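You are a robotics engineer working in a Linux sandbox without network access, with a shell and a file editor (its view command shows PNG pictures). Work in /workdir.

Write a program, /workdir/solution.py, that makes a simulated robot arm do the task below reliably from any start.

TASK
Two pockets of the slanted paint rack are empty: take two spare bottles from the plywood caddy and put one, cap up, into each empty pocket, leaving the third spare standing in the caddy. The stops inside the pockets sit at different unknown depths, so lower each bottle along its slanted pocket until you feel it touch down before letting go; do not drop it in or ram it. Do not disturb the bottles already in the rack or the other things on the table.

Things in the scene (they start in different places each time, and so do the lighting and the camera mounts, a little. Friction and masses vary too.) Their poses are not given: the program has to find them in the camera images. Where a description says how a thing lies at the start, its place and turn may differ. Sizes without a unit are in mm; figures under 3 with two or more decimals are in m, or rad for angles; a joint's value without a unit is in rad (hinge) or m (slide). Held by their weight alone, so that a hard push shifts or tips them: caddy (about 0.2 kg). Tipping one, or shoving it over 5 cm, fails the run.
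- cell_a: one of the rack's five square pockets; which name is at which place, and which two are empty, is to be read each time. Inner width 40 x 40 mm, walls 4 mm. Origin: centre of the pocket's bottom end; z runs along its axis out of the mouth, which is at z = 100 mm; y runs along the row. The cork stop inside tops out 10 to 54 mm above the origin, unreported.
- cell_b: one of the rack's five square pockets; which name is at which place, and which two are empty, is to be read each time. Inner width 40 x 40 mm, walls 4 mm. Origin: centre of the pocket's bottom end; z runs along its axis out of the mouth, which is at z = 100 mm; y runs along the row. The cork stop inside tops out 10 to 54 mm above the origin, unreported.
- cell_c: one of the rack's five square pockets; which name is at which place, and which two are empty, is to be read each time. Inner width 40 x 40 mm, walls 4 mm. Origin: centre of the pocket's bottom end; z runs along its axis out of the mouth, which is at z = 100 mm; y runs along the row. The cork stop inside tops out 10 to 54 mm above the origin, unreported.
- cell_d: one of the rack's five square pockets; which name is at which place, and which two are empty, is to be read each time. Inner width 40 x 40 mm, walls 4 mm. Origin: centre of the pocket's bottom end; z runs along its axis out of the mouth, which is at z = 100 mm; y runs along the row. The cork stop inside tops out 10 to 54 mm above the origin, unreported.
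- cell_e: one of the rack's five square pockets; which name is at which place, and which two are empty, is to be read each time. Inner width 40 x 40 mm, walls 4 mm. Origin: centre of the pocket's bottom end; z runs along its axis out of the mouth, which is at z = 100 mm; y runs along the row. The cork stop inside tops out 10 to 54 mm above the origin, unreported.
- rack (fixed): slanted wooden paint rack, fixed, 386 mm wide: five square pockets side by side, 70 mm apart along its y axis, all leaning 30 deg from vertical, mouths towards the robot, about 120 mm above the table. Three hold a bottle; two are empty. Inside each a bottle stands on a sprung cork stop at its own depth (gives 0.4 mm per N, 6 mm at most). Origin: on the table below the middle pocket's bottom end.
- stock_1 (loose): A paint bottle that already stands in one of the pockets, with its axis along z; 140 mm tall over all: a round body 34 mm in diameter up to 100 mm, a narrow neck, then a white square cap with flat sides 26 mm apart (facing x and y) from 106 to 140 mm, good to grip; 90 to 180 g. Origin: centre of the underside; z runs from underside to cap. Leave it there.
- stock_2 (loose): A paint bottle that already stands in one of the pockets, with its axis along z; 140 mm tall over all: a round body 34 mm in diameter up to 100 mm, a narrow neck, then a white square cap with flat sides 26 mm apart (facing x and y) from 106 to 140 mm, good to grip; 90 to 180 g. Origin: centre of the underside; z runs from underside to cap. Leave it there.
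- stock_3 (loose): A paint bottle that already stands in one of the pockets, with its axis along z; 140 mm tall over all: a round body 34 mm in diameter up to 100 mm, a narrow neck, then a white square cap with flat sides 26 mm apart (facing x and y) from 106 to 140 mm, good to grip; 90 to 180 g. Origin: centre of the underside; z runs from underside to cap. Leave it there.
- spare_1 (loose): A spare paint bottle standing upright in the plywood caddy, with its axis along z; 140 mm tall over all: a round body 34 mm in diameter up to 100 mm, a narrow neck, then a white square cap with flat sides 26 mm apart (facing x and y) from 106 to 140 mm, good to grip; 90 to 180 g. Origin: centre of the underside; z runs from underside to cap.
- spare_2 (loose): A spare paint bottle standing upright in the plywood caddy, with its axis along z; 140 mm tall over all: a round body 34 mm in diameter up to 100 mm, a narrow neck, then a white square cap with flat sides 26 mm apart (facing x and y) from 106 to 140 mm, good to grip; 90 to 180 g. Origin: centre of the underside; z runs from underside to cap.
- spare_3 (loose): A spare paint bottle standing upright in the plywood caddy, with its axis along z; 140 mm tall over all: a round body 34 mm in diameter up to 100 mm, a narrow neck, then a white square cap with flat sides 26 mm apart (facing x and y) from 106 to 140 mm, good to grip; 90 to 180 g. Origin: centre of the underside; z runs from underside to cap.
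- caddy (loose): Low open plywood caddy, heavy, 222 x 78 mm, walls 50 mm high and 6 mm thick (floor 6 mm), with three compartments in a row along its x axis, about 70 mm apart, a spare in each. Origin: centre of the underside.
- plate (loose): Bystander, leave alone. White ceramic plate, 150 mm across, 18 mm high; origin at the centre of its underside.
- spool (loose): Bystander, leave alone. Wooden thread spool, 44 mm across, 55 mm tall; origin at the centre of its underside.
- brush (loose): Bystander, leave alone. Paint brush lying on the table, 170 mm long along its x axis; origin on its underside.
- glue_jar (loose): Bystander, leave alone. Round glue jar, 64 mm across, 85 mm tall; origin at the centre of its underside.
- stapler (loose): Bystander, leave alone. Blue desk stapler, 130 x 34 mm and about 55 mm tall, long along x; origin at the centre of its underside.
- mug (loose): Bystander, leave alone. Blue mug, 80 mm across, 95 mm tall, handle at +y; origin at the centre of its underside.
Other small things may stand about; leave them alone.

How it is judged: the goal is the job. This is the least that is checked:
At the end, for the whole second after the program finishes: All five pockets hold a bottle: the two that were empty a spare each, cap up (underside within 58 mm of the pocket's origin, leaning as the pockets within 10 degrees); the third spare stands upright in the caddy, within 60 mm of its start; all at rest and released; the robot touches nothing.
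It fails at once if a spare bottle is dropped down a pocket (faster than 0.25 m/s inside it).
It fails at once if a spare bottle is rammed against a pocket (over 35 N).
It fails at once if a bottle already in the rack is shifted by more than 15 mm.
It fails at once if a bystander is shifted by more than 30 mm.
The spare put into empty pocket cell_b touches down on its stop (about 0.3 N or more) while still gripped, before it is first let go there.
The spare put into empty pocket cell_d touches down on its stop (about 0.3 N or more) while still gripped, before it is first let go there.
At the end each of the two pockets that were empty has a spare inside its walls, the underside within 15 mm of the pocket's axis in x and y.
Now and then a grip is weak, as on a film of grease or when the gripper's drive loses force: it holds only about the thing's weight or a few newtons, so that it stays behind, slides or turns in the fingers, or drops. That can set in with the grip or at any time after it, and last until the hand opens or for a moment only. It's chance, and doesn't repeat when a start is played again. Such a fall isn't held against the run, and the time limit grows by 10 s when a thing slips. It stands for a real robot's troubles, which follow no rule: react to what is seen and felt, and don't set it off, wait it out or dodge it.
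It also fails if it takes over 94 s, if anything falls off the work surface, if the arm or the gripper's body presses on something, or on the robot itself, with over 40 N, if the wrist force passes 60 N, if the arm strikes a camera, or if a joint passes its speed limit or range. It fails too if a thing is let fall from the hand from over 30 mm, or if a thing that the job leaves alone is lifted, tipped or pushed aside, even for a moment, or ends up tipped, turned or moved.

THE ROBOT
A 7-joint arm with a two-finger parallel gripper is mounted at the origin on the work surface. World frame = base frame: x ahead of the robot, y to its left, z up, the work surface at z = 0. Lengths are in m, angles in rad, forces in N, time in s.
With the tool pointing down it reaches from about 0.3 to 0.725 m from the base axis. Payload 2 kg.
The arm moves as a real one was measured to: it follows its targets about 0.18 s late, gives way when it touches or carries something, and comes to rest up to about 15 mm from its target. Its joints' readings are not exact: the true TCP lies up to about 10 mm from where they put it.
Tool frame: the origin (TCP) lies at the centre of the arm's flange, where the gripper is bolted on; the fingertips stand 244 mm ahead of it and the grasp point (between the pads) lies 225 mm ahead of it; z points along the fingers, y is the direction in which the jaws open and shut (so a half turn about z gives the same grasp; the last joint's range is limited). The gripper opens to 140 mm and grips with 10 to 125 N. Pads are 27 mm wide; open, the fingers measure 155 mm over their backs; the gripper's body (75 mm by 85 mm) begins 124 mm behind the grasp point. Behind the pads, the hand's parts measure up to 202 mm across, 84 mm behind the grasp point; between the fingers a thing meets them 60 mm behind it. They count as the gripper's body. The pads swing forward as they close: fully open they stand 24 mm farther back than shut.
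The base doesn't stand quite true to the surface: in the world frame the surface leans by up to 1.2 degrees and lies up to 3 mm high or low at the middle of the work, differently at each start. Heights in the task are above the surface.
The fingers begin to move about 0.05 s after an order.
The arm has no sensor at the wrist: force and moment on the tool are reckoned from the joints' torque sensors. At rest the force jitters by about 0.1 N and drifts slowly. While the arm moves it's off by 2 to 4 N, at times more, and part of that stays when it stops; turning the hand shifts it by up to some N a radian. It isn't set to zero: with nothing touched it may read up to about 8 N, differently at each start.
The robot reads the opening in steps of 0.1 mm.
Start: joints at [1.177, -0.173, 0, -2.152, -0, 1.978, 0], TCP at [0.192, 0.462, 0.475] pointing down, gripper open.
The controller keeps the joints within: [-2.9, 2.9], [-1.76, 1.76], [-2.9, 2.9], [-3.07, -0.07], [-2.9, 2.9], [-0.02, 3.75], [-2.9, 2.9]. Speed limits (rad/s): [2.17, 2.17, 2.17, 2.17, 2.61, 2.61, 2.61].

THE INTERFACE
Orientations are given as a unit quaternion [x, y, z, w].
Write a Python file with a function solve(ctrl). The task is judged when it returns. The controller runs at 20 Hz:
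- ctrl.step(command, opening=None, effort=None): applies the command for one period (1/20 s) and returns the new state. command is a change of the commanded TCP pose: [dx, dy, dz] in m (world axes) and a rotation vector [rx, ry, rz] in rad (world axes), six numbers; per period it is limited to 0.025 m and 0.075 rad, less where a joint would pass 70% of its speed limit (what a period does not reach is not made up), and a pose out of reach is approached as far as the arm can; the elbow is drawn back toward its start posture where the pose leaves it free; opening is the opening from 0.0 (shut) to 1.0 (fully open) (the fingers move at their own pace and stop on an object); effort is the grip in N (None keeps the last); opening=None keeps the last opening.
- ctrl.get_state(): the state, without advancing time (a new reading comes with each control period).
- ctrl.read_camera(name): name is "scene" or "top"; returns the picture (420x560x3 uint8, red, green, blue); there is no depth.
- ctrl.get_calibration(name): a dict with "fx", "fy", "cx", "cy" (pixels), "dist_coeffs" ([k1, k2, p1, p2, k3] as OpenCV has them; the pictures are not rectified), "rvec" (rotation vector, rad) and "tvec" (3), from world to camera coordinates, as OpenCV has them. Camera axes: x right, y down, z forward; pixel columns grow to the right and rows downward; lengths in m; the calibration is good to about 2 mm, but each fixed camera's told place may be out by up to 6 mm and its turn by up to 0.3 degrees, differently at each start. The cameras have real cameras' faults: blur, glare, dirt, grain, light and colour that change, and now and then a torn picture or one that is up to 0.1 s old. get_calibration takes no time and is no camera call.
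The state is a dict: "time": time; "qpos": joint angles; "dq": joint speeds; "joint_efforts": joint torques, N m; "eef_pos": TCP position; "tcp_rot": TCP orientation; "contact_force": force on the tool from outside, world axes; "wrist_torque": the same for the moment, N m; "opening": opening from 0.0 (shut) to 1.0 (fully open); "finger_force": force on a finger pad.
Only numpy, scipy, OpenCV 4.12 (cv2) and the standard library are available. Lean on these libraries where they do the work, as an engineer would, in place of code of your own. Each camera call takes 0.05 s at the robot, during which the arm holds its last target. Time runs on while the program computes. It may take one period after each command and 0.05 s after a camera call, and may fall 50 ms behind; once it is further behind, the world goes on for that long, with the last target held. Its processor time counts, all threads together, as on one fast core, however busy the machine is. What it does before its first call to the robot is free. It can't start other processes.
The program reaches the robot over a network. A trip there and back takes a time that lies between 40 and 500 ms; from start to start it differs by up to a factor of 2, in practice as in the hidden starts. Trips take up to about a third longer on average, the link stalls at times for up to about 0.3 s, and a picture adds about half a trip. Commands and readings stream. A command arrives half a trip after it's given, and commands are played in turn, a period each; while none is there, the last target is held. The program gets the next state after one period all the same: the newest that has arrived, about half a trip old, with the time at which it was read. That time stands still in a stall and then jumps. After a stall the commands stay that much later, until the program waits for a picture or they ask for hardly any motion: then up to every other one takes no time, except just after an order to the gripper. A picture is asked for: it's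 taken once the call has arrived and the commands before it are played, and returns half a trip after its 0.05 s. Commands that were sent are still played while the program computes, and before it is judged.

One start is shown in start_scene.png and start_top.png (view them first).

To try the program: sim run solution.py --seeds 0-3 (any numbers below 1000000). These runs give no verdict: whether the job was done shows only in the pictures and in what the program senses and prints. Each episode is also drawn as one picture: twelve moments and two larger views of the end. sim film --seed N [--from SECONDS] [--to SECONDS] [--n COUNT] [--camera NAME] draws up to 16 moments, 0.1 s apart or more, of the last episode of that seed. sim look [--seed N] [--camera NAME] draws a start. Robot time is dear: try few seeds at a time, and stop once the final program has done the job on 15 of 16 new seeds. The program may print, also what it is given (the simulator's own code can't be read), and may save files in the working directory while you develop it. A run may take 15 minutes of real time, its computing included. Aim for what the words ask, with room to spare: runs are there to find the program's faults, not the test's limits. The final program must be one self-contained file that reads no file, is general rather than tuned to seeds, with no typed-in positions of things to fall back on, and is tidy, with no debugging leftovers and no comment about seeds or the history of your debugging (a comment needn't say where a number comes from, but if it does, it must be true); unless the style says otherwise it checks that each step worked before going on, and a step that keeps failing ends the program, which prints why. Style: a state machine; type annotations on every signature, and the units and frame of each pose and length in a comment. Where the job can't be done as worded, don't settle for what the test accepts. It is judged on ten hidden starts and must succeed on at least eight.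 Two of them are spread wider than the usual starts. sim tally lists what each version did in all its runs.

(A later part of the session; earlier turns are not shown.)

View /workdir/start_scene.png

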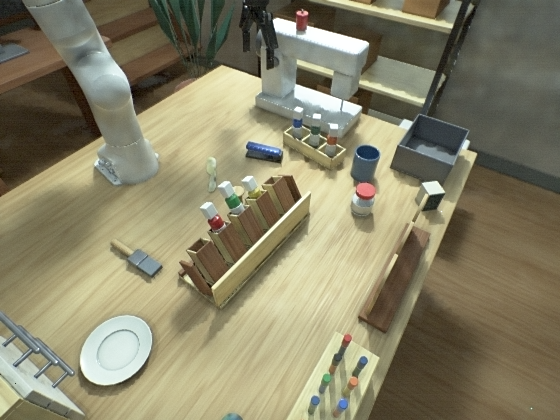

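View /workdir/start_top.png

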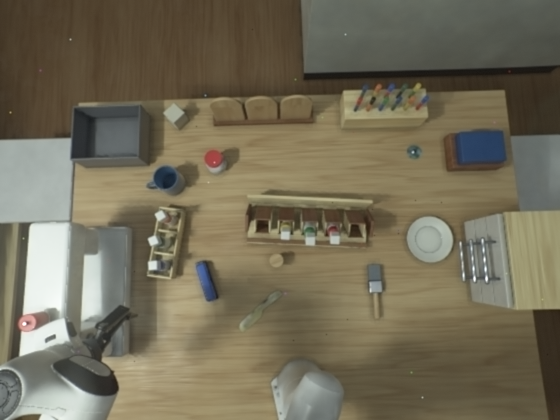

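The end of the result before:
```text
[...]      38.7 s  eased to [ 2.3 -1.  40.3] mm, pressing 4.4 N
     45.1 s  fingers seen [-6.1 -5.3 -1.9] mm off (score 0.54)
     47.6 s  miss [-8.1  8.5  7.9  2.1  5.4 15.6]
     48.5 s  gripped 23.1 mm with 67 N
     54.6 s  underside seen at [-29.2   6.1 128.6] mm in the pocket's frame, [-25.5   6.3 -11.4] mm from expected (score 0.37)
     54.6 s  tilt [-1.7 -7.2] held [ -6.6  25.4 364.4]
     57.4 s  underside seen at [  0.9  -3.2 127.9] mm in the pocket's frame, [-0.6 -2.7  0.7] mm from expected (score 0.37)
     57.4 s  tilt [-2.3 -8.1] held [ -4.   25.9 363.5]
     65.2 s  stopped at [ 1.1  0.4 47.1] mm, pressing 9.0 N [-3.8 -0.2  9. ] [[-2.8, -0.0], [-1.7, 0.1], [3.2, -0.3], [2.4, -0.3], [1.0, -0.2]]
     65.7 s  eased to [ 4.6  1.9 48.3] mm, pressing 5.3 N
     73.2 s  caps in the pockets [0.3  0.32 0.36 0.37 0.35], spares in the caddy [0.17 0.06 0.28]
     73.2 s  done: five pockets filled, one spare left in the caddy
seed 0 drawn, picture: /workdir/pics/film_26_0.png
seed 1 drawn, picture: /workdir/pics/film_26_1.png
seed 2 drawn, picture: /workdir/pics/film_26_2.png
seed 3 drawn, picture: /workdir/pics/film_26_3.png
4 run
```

```bash
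cd /workdir; for s in 0 1 2 3; do cp data/run$s.pkl data/id$s.pkl; done; python3 dev/show.py 3 2 9; cp /tmp/a.png /tmp/c.png; python3 dev/show.py 3 26 39
```

View /tmp/c.png

View /tmp/a.png

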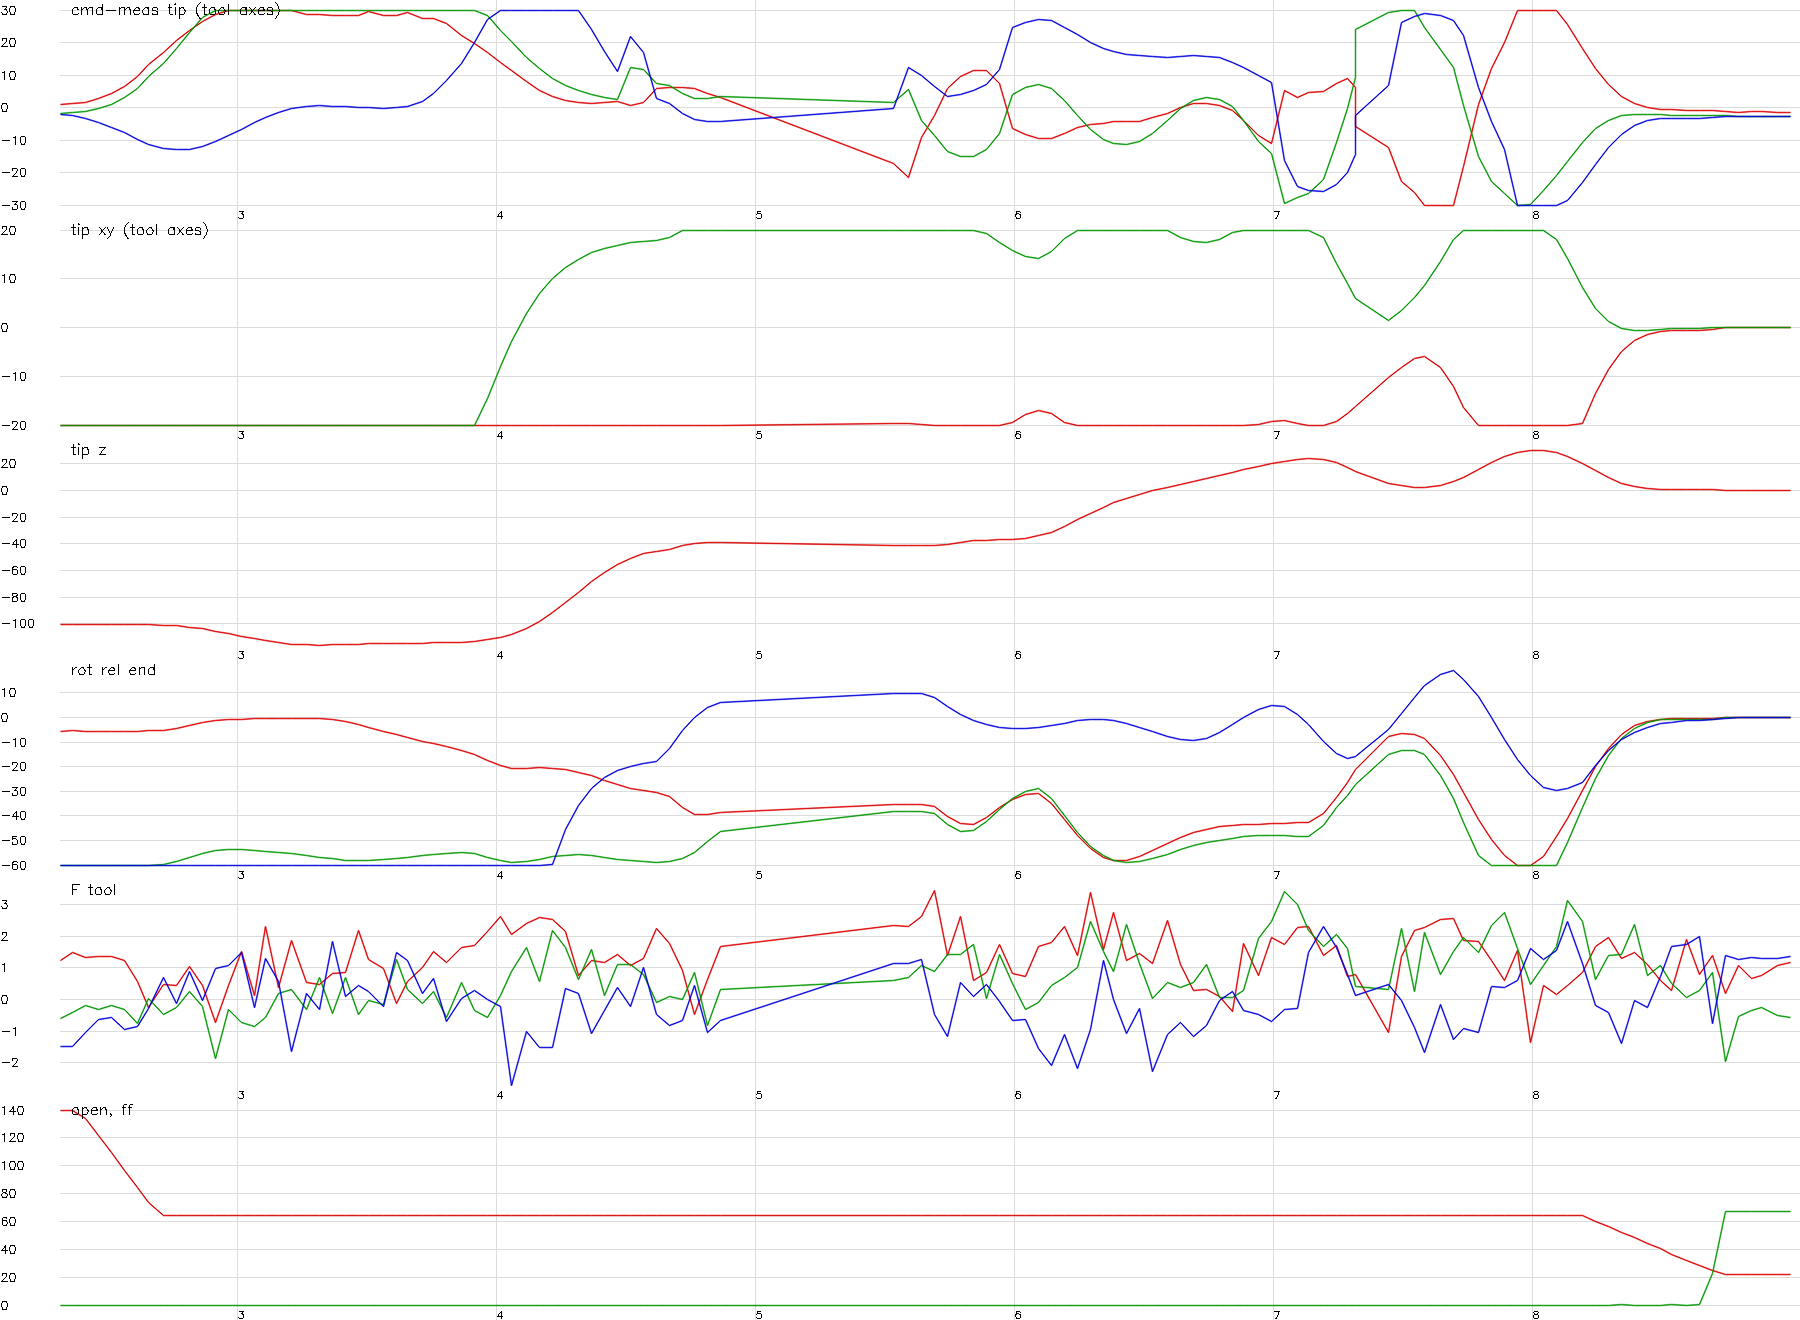

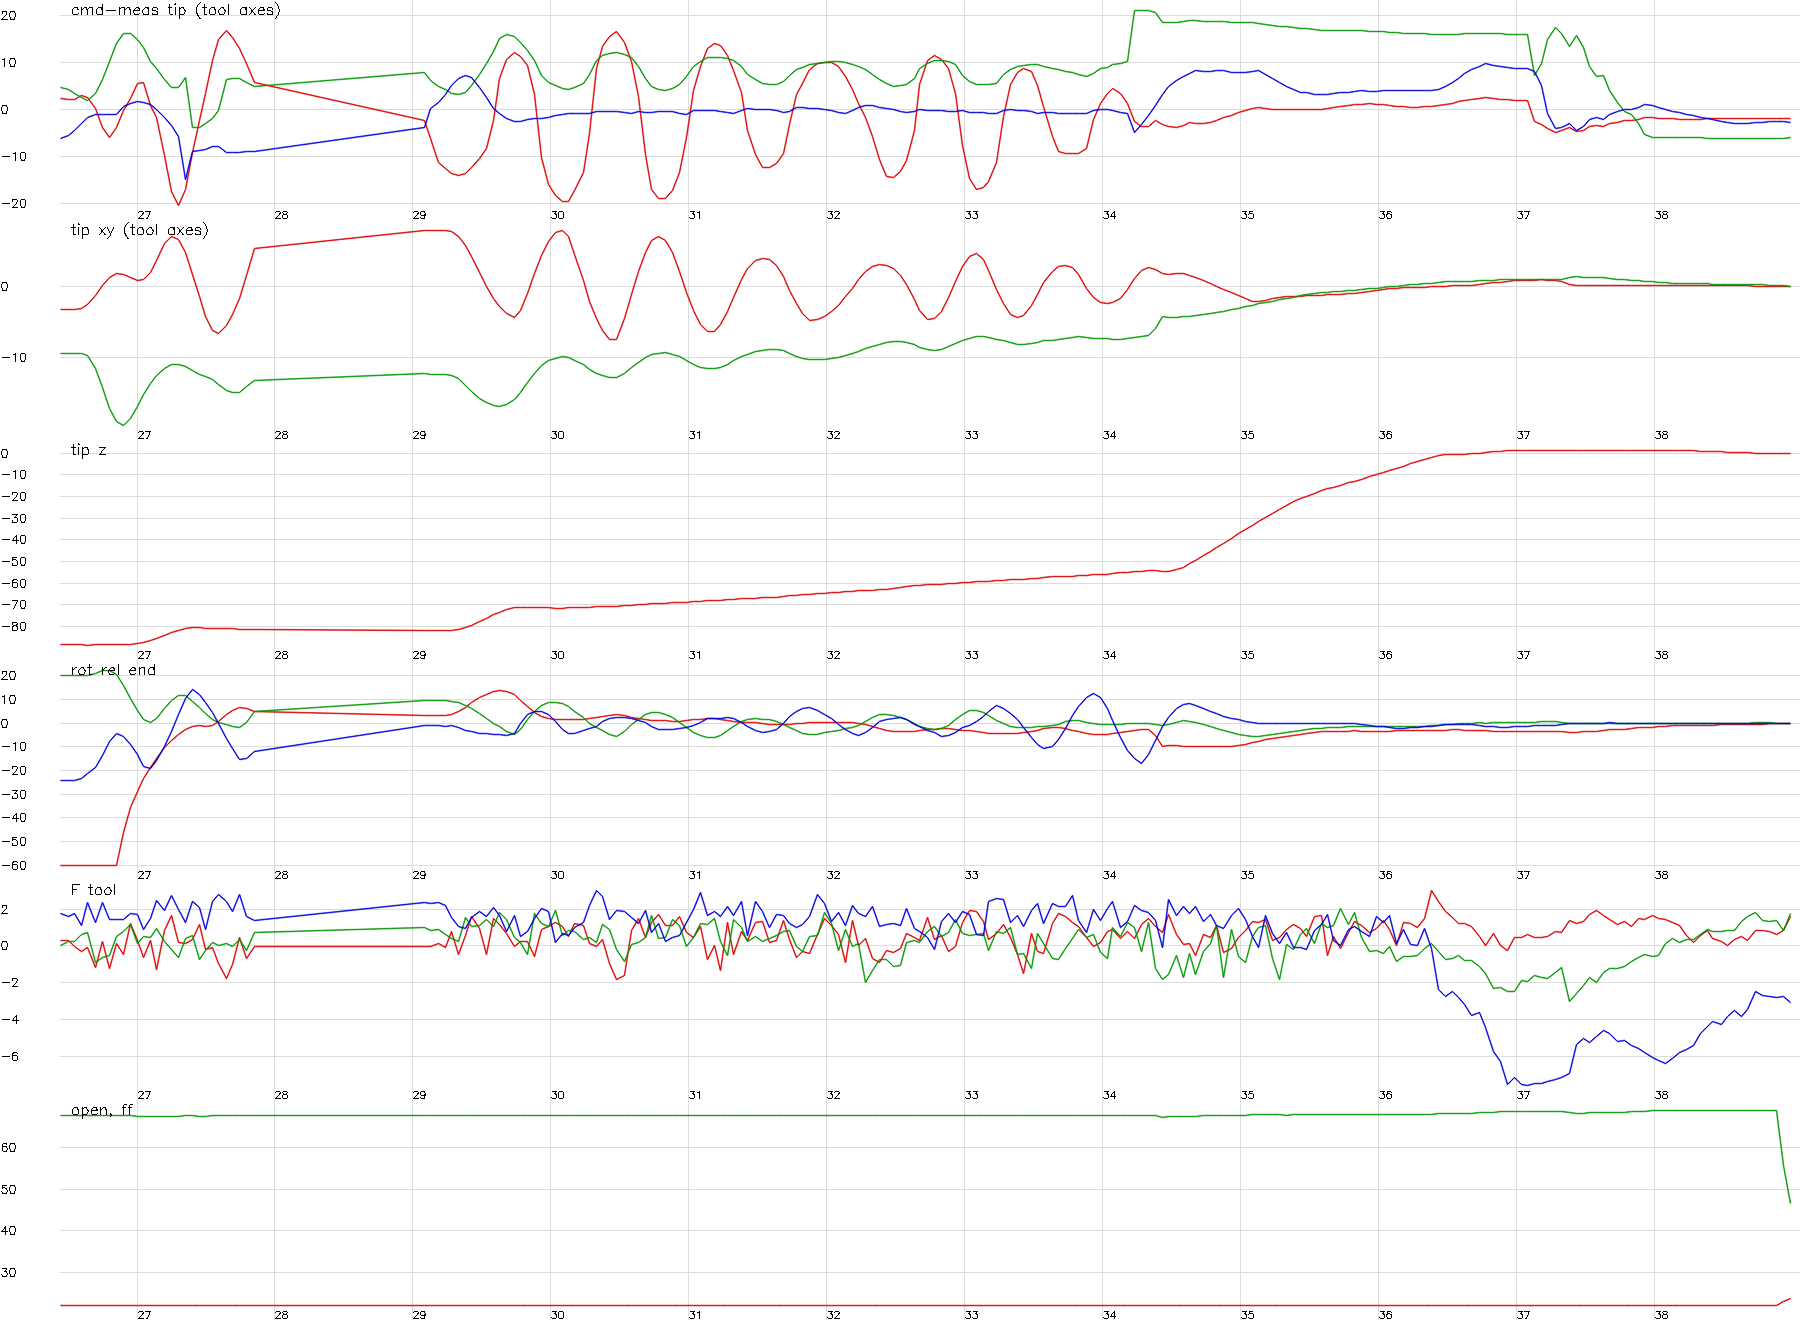

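```bash
cd /workdir; cat > dev/id3.py <<'E'
import sys;sys.path.insert(0,'/workdir/dev')
from ident import *
np.set_printoptions(suppress=True,linewidth=170)
segs=[]
for s in range(4):
    d=pickle.load(open(f'data/id{s}.pkl','rb'));L=d['log'];g=lambda k:np.array([l[3][k] for l in L]);t=g('time');q=g('qpos');dq=g('dq');F=g('contact_force');tau=g('joint_efforts')
    Rc=Ro.from_quat(L[0][3]['tcp_rot']);pc=g('eef_pos')[0].copy();qd=[]
    for i,l in enumerate(L):
        pc=pc+l[0][:3];Rc=Ro.from_rotvec(l[0][3:])*Rc;x=q[min(i+5,len(L)-1)].copy()
        for _ in range(4):
            T,J=fk(x);x+=np.linalg.pinv(J)@np.r_[pc-T[:3,3],(Rc*Ro.from_matrix(T[:3,:3]).inv()).as_rotvec()]
        qd.append(x)
    qd=np.array(qd);starts=sorted({p[1] for p in d['pics']})
    for a in starts:
        b=a+3
        while b<len(t)-1 and b not in starts and t[b]-t[b-1]<.11 and t[b]>t[b-2] and (b-a<5 or np.linalg.norm(F[b]-F[a+3])<5.5): b+=1
        if b-a>30 and not(s==1 and t[a]>44): segs.append(dict(s=s,t=t[a:b],q=q[a:b],dq=dq[a:b],qd=qd[a:b],tau=tau[a:b]))
pickle.dump(segs,open('/tmp/segs.pkl','wb'))
print([(x['s'],round(x['t'][0],1),len(x['t'])) for x in segs])
x=[x for x in segs if x['s']==3 and 28<x['t'][0]<30][0];print(np.diff(x['t'])[:40].round(3))
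plot('/tmp/a.png',x['t'],[(f'j{j+1} qd,q',np.c_[x['qd'][:,j],x['q'][:,j]]*1e3) for j in range(7)],H=200)
for S_ in range(4):
  print('seed',S_)
  for j in range(7):
    best=[]
    for dl in np.arange(0,4.1,.5):
        A=[];Y=[]
        for x in segs:
            if x['s']!=S_: continue
            n=len(x['t']);k=np.arange(n);tk=np.polyval([.05,np.median(x['t']-.05*k)],k);X=np.array([np.interp(x['t'],tk+dl*.05,c) for c in x['qd'].T]).T
            dq=x['dq'];dd=np.gradient(dq,axis=0)/.05;m=(abs(dq[:,j])>.008)&(k>6)&(abs(dq).max(1)<.35)
            A.append(np.c_[dq[:,j],dd[:,j],np.sign(dq[:,j]),np.ones(n)][m]);Y.append((X-x['q'])[m,j])
        A=np.vstack(A);Y=np.concatenate(Y);c=np.linalg.lstsq(A,Y,rcond=None)[0];best.append((np.std(A@c-Y).round(4),dl,c.round(4),len(Y)))
    print(j+1,*min(best,key=lambda b:b[0]),'|',*best[4])
E
python3 dev/id3.py
```

View /tmp/a.png

```text
[(0, np.float64(2.3), 54), (0, np.float64(5.7), 134), (0, np.float64(20.5), 71), (0, np.float64(37.3), 123), (0, np.float64(46.4), 38), (0, np.float64(59.9), 106), (1, np.float64(2.3), 46), (1, np.float64(15.4), 35), (1, np.float64(20.4), 54), (2, np.float64(2.4), 61), (2, np.float64(6.0), 75), (2, np.float64(19.4), 114), (2, np.float64(35.6), 42), (2, np.float64(47.6), 166), (2, np.float64(59.4), 129), (3, np.float64(2.3), 52), (3, np.float64(5.5), 38), (3, np.float64(13.5), 49), (3, np.float64(16.6), 62), (3, np.float64(29.1), 151), (3, np.float64(45.2), 37), (3, np.float64(54.6), 32), (3, np.float64(57.4), 146)]
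[0.042 0.058 0.05  0.05  0.05  0.05  0.042 0.058 0.05  0.05  0.042 0.05  0.058 0.05  0.05  0.05  0.05  0.05  0.05  0.05  0.042 0.05  0.058 0.05  0.05  0.042 0.05  0.05
 0.058 0.05  0.05  0.05  0.05  0.05  0.05  0.05  0.05  0.05  0.05  0.05 ]
seed 0
1 0.0067 3.0 [ 0.0908  0.0037  0.002  -0.0047] 268 | 0.0072 2.0 [ 0.1233  0.0093  0.0027 -0.0044] 268
2 0.0075 3.5 [ 0.1432  0.0092  0.     -0.0065] 239 | 0.0095 2.0 [ 0.1672  0.0188  0.0029 -0.0068] 239
3 0.0077 3.5 [0.0618 0.0027 0.0032 0.003 ] 249 | 0.008 2.0 [0.1111 0.0106 0.0045 0.0027] 249
4 0.0078 3.0 [ 0.1309  0.0032  0.0126 -0.0039] 199 | 0.0094 2.0 [ 0.1561  0.0092  0.0134 -0.0037] 199
5 0.0083 3.0 [ 0.0846  0.0011  0.0149 -0.0003] 110 | 0.009 2.0 [ 0.1059  0.0081  0.0152 -0.0002] 110
6 0.0095 3.5 [0.0808 0.0032 0.0157 0.006 ] 293 | 0.0119 2.0 [0.1398 0.0086 0.0164 0.0055] 293
7 0.0062 3.0 [ 0.1055  0.0023  0.0206 -0.0043] 183 | 0.008 2.0 [ 0.1531  0.0099  0.0198 -0.0041] 183
seed 1
1 0.0046 3.5 [ 0.1364  0.0031 -0.0019  0.0019] 69 | 0.0055 2.0 [ 0.1737  0.0118 -0.0008  0.0008] 69
2 0.0096 3.5 [ 0.2152  0.0138  0.0055 -0.0171] 58 | 0.012 2.0 [ 0.301   0.0263  0.0023 -0.0175] 58
3 0.006 3.5 [ 0.1438  0.0013 -0.0052 -0.0016] 64 | 0.0066 2.0 [ 0.2138  0.0099 -0.0053 -0.0014] 64
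4 0.0104 3.5 [ 0.2113  0.0033  0.0076 -0.0022] 59 | 0.0127 2.0 [ 0.2786  0.0162  0.0082 -0.0026] 59
5 0.0025 3.0 [ 0.0438  0.004   0.0243 -0.0039] 32 | 0.0031 2.0 [ 0.0658  0.006   0.0243 -0.0033] 32
6 0.0098 3.0 [0.1178 0.0047 0.0105 0.006 ] 60 | 0.0118 2.0 [0.1549 0.0091 0.0109 0.0055] 60
7 0.009 3.0 [ 0.1234 -0.0004  0.0236 -0.006 ] 63 | 0.0108 2.0 [ 0.1638  0.0071  0.0237 -0.0059] 63
seed 2
1 0.0078 3.5 [0.0745 0.0028 0.0081 0.0061] 240 | 0.0084 2.0 [0.1212 0.0115 0.0087 0.0061] 240
2 0.0085 3.5 [ 0.1546  0.0048  0.006  -0.0136] 314 | 0.0101 2.0 [ 0.1999  0.0163  0.0074 -0.0141] 314
3 0.0079 3.5 [ 0.0603  0.0021  0.0033 -0.0032] 226 | 0.0083 2.0 [ 0.089   0.011   0.0045 -0.0029] 226
4 0.0078 3.5 [ 0.136   0.0017  0.0097 -0.0047] 276 | 0.0091 2.0 [ 0.1819  0.0095  0.0103 -0.0053] 276
5 0.0073 3.0 [ 0.036   0.0029  0.0179 -0.0003] 178 | 0.0081 2.0 [ 0.06    0.0099  0.0179 -0.0003] 178
6 0.0085 3.5 [0.0717 0.0039 0.0165 0.0094] 355 | 0.0121 2.0 [0.1297 0.0104 0.0156 0.0105] 355
7 0.0063 3.0 [ 0.1333  0.0007  0.0196 -0.005 ] 221 | 0.0086 2.0 [ 0.1749  0.0095  0.0185 -0.0048] 221
seed 3
1 0.0065 2.5 [0.0589 0.0088 0.011  0.0072] 210 | 0.0066 2.0 [0.076  0.0118 0.0112 0.0075] 210
2 0.0091 3.0 [ 0.1512  0.0117  0.0106 -0.0113] 350 | 0.01 2.0 [ 0.185   0.0171  0.0101 -0.0104] 350
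3 0.0089 1.5 [ 0.0573  0.0136  0.0104 -0.0078] 234 | 0.0089 2.0 [ 0.05    0.011   0.0099 -0.0074] 234
4 0.0072 3.0 [ 0.0699  0.0041  0.0191 -0.0041] 204 | 0.0088 2.0 [ 0.1028  0.009   0.0189 -0.0047] 204
5 0.008 3.0 [ 0.0302  0.002   0.0218 -0.002 ] 192 | 0.0083 2.0 [ 0.0448  0.0069  0.0219 -0.0016] 192
6 0.006 3.0 [0.0925 0.0055 0.014  0.0111] 386 | 0.0084 2.0 [0.1313 0.0096 0.0128 0.0122] 386
7 0.0087 3.0 [ 0.1108 -0.0007  0.0238 -0.0052] 267 | 0.0098 2.0 [ 0.148   0.0067  0.0236 -0.0049] 267
```

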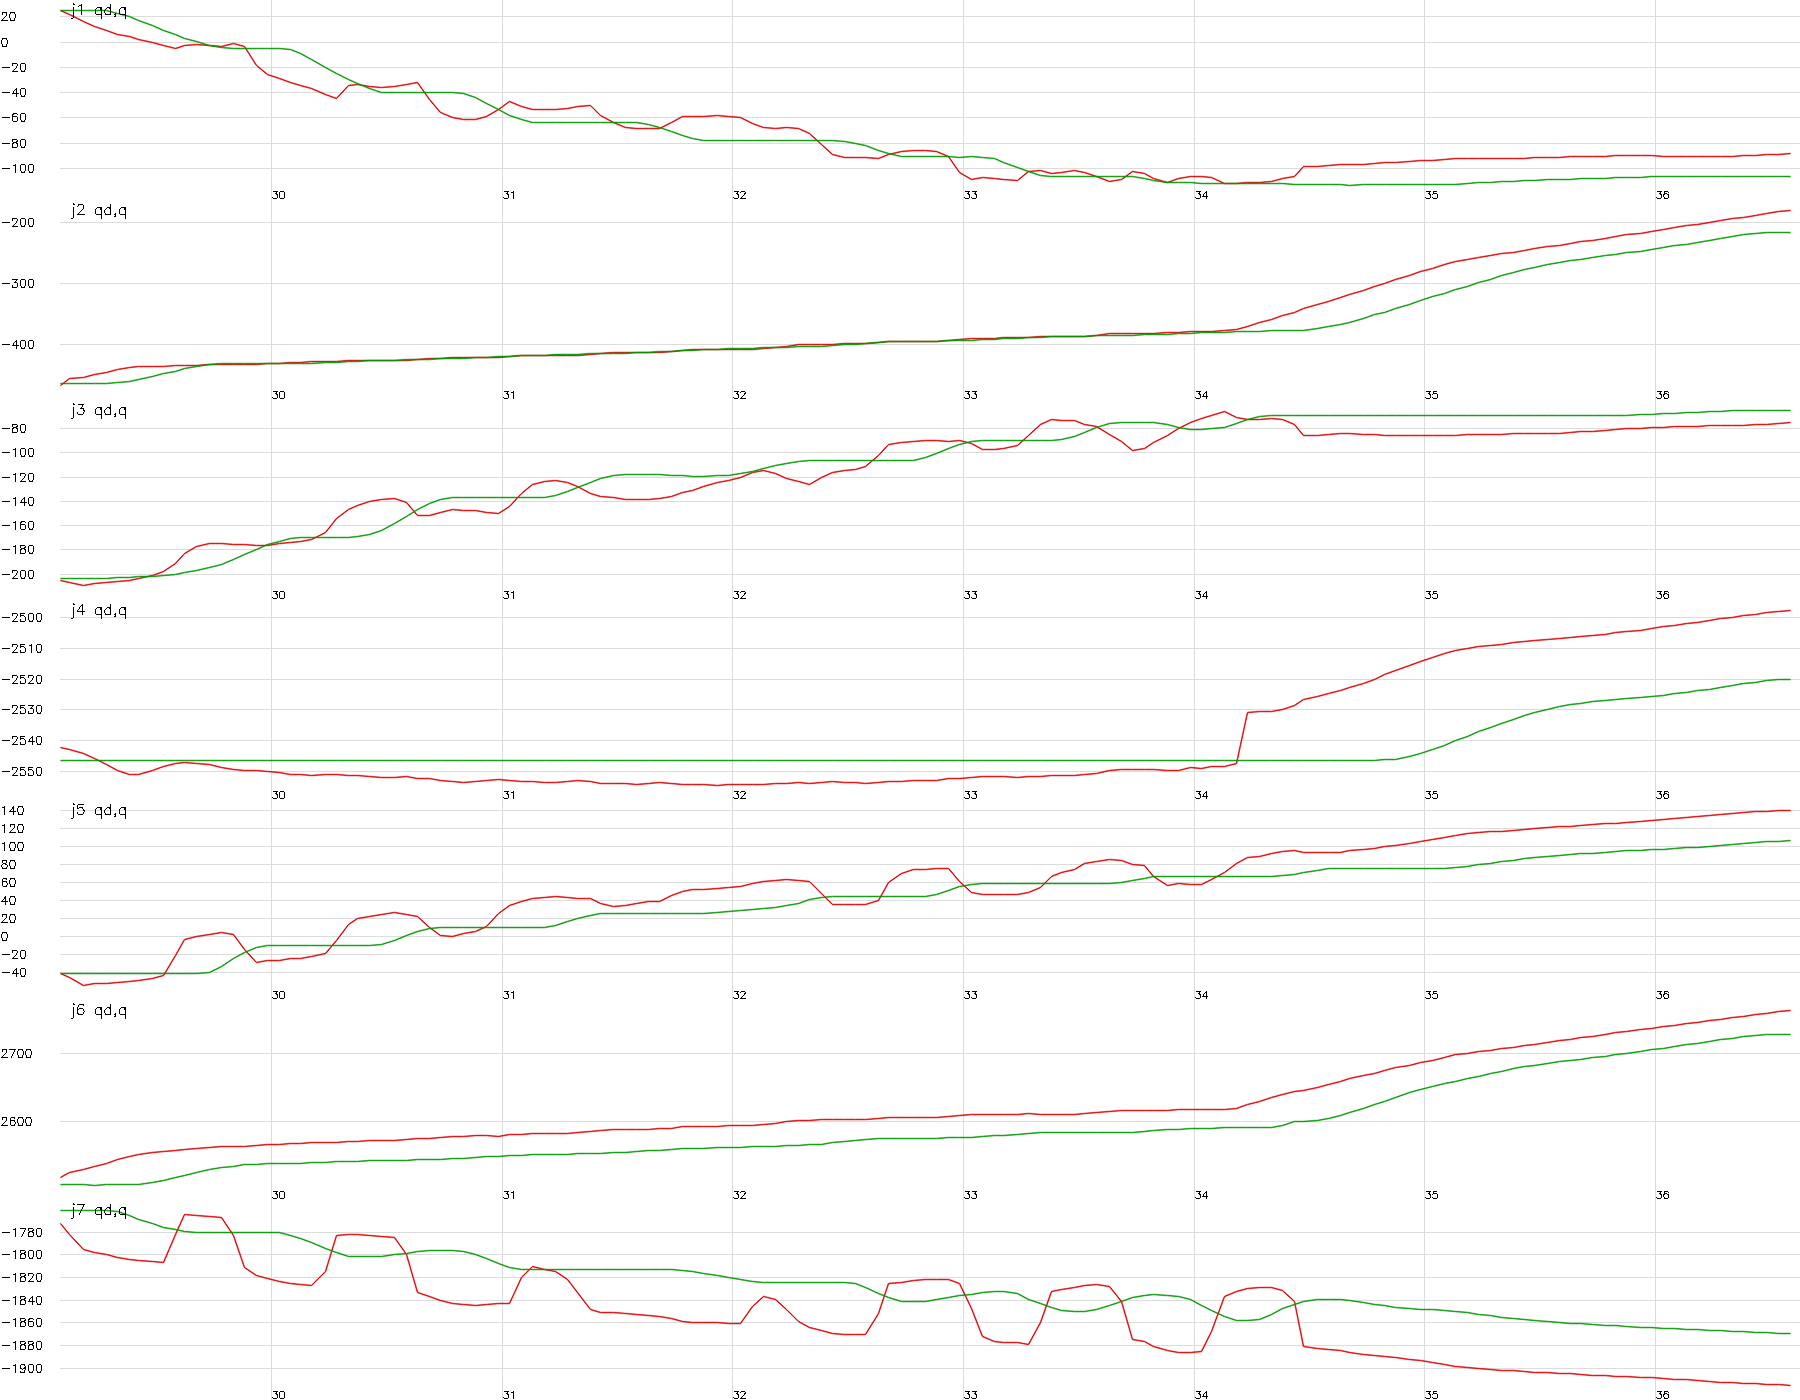

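```bash
cd /workdir; cat > dev/id4.py <<'E'
import sys;sys.path.insert(0,'/workdir/dev')
from ident import *
np.set_printoptions(suppress=True,linewidth=170)
segs=pickle.load(open('/tmp/segs.pkl','rb'))
for x in segs: x['J']=np.array([fk(q)[1] for q in x['q']])
for j in (1,3,5,4,6):
  for hyb in(0,1):
    best=[]
    for dl in np.arange(1,4.1,.5):
        A=[];Y=[];DQ=[]
        for x in segs:
            n=len(x['t']);k=np.arange(n);tk=np.polyval([.05,np.median(x['t']-.05*k)],k);X=np.array([np.interp(x['t'],tk+dl*.05,c) for c in x['qd'].T]).T
            dq=x['dq'];dd=np.gradient(dq,axis=0)/.05;m=(abs(dq[:,j])>.008)&(k>6)&(abs(dq).max(1)<.35);e=X-x['q'];J=x['J']
            G=lambda v,sl:np.einsum('ni,nik,nk->n',J[:,sl,j],J[:,sl],v)
            cols=[e[:,j],-dq[:,j],-dd[:,j],np.ones(n)]
            if hyb: cols+=[G(e,np.s_[:3]),G(e,np.s_[3:]),-G(dq,np.s_[:3]),-G(dq,np.s_[3:]),-G(dd,np.s_[:3]),-G(dd,np.s_[3:])]
            A.append(np.array(cols).T[m]);Y.append(np.sign(dq[m,j]))
        A=np.vstack(A);Y=np.concatenate(Y);c=np.linalg.lstsq(A,Y,rcond=None)[0];best.append((np.std(A@c-Y).round(3),dl,c.round(2),len(Y)))
    print(j+1,*min(best,key=lambda b:b[0]))
x=[x for x in segs if x['s']==3 and 16<x['t'][0]<17][0]
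plot('/tmp/a.png',x['t'],[p for j in(1,3,5) for p in((f'j{j+1} qd,q',np.c_[x['qd'][:,j],x['q'][:,j]]*1e3),('tau',x['tau'][:,j]))],H=200)
E
python3 dev/id4.py
```

View /tmp/a.png

```text
2 0.488 3.0 [18.32 -4.53  0.14  0.44] 961
2 0.284 2.5 [ 28.84   4.     0.6    0.46 184.41 -21.82  19.19  -4.76   2.11  -0.1 ] 961
4 0.441 3.0 [36.43 -0.29  0.15  0.07] 738
4 0.245 2.5 [ 17.72   3.82   0.34   0.08 222.71 -21.4   27.09  -5.25   1.49  -0.03] 738
6 0.393 3.0 [33.48  0.19  0.2  -0.2 ] 1094
6 0.303 3.0 [ 40.88   0.4    0.08  -0.26  73.45   0.76 -77.24   2.02  -4.79   0.11] 1094
5 0.336 3.0 [34.48 -2.12  0.07  0.13] 512
5 0.331 3.0 [ 33.37  -2.12   0.07   0.13 130.46   3.38   9.14   0.68   4.93  -0.02] 512
7 0.311 3.0 [35.32  2.27  0.04  0.12] 734
7 0.196 3.0 [21.86  2.07  0.12  0.14 -0.   22.2   0.    2.62  0.   -0.09] 734
```

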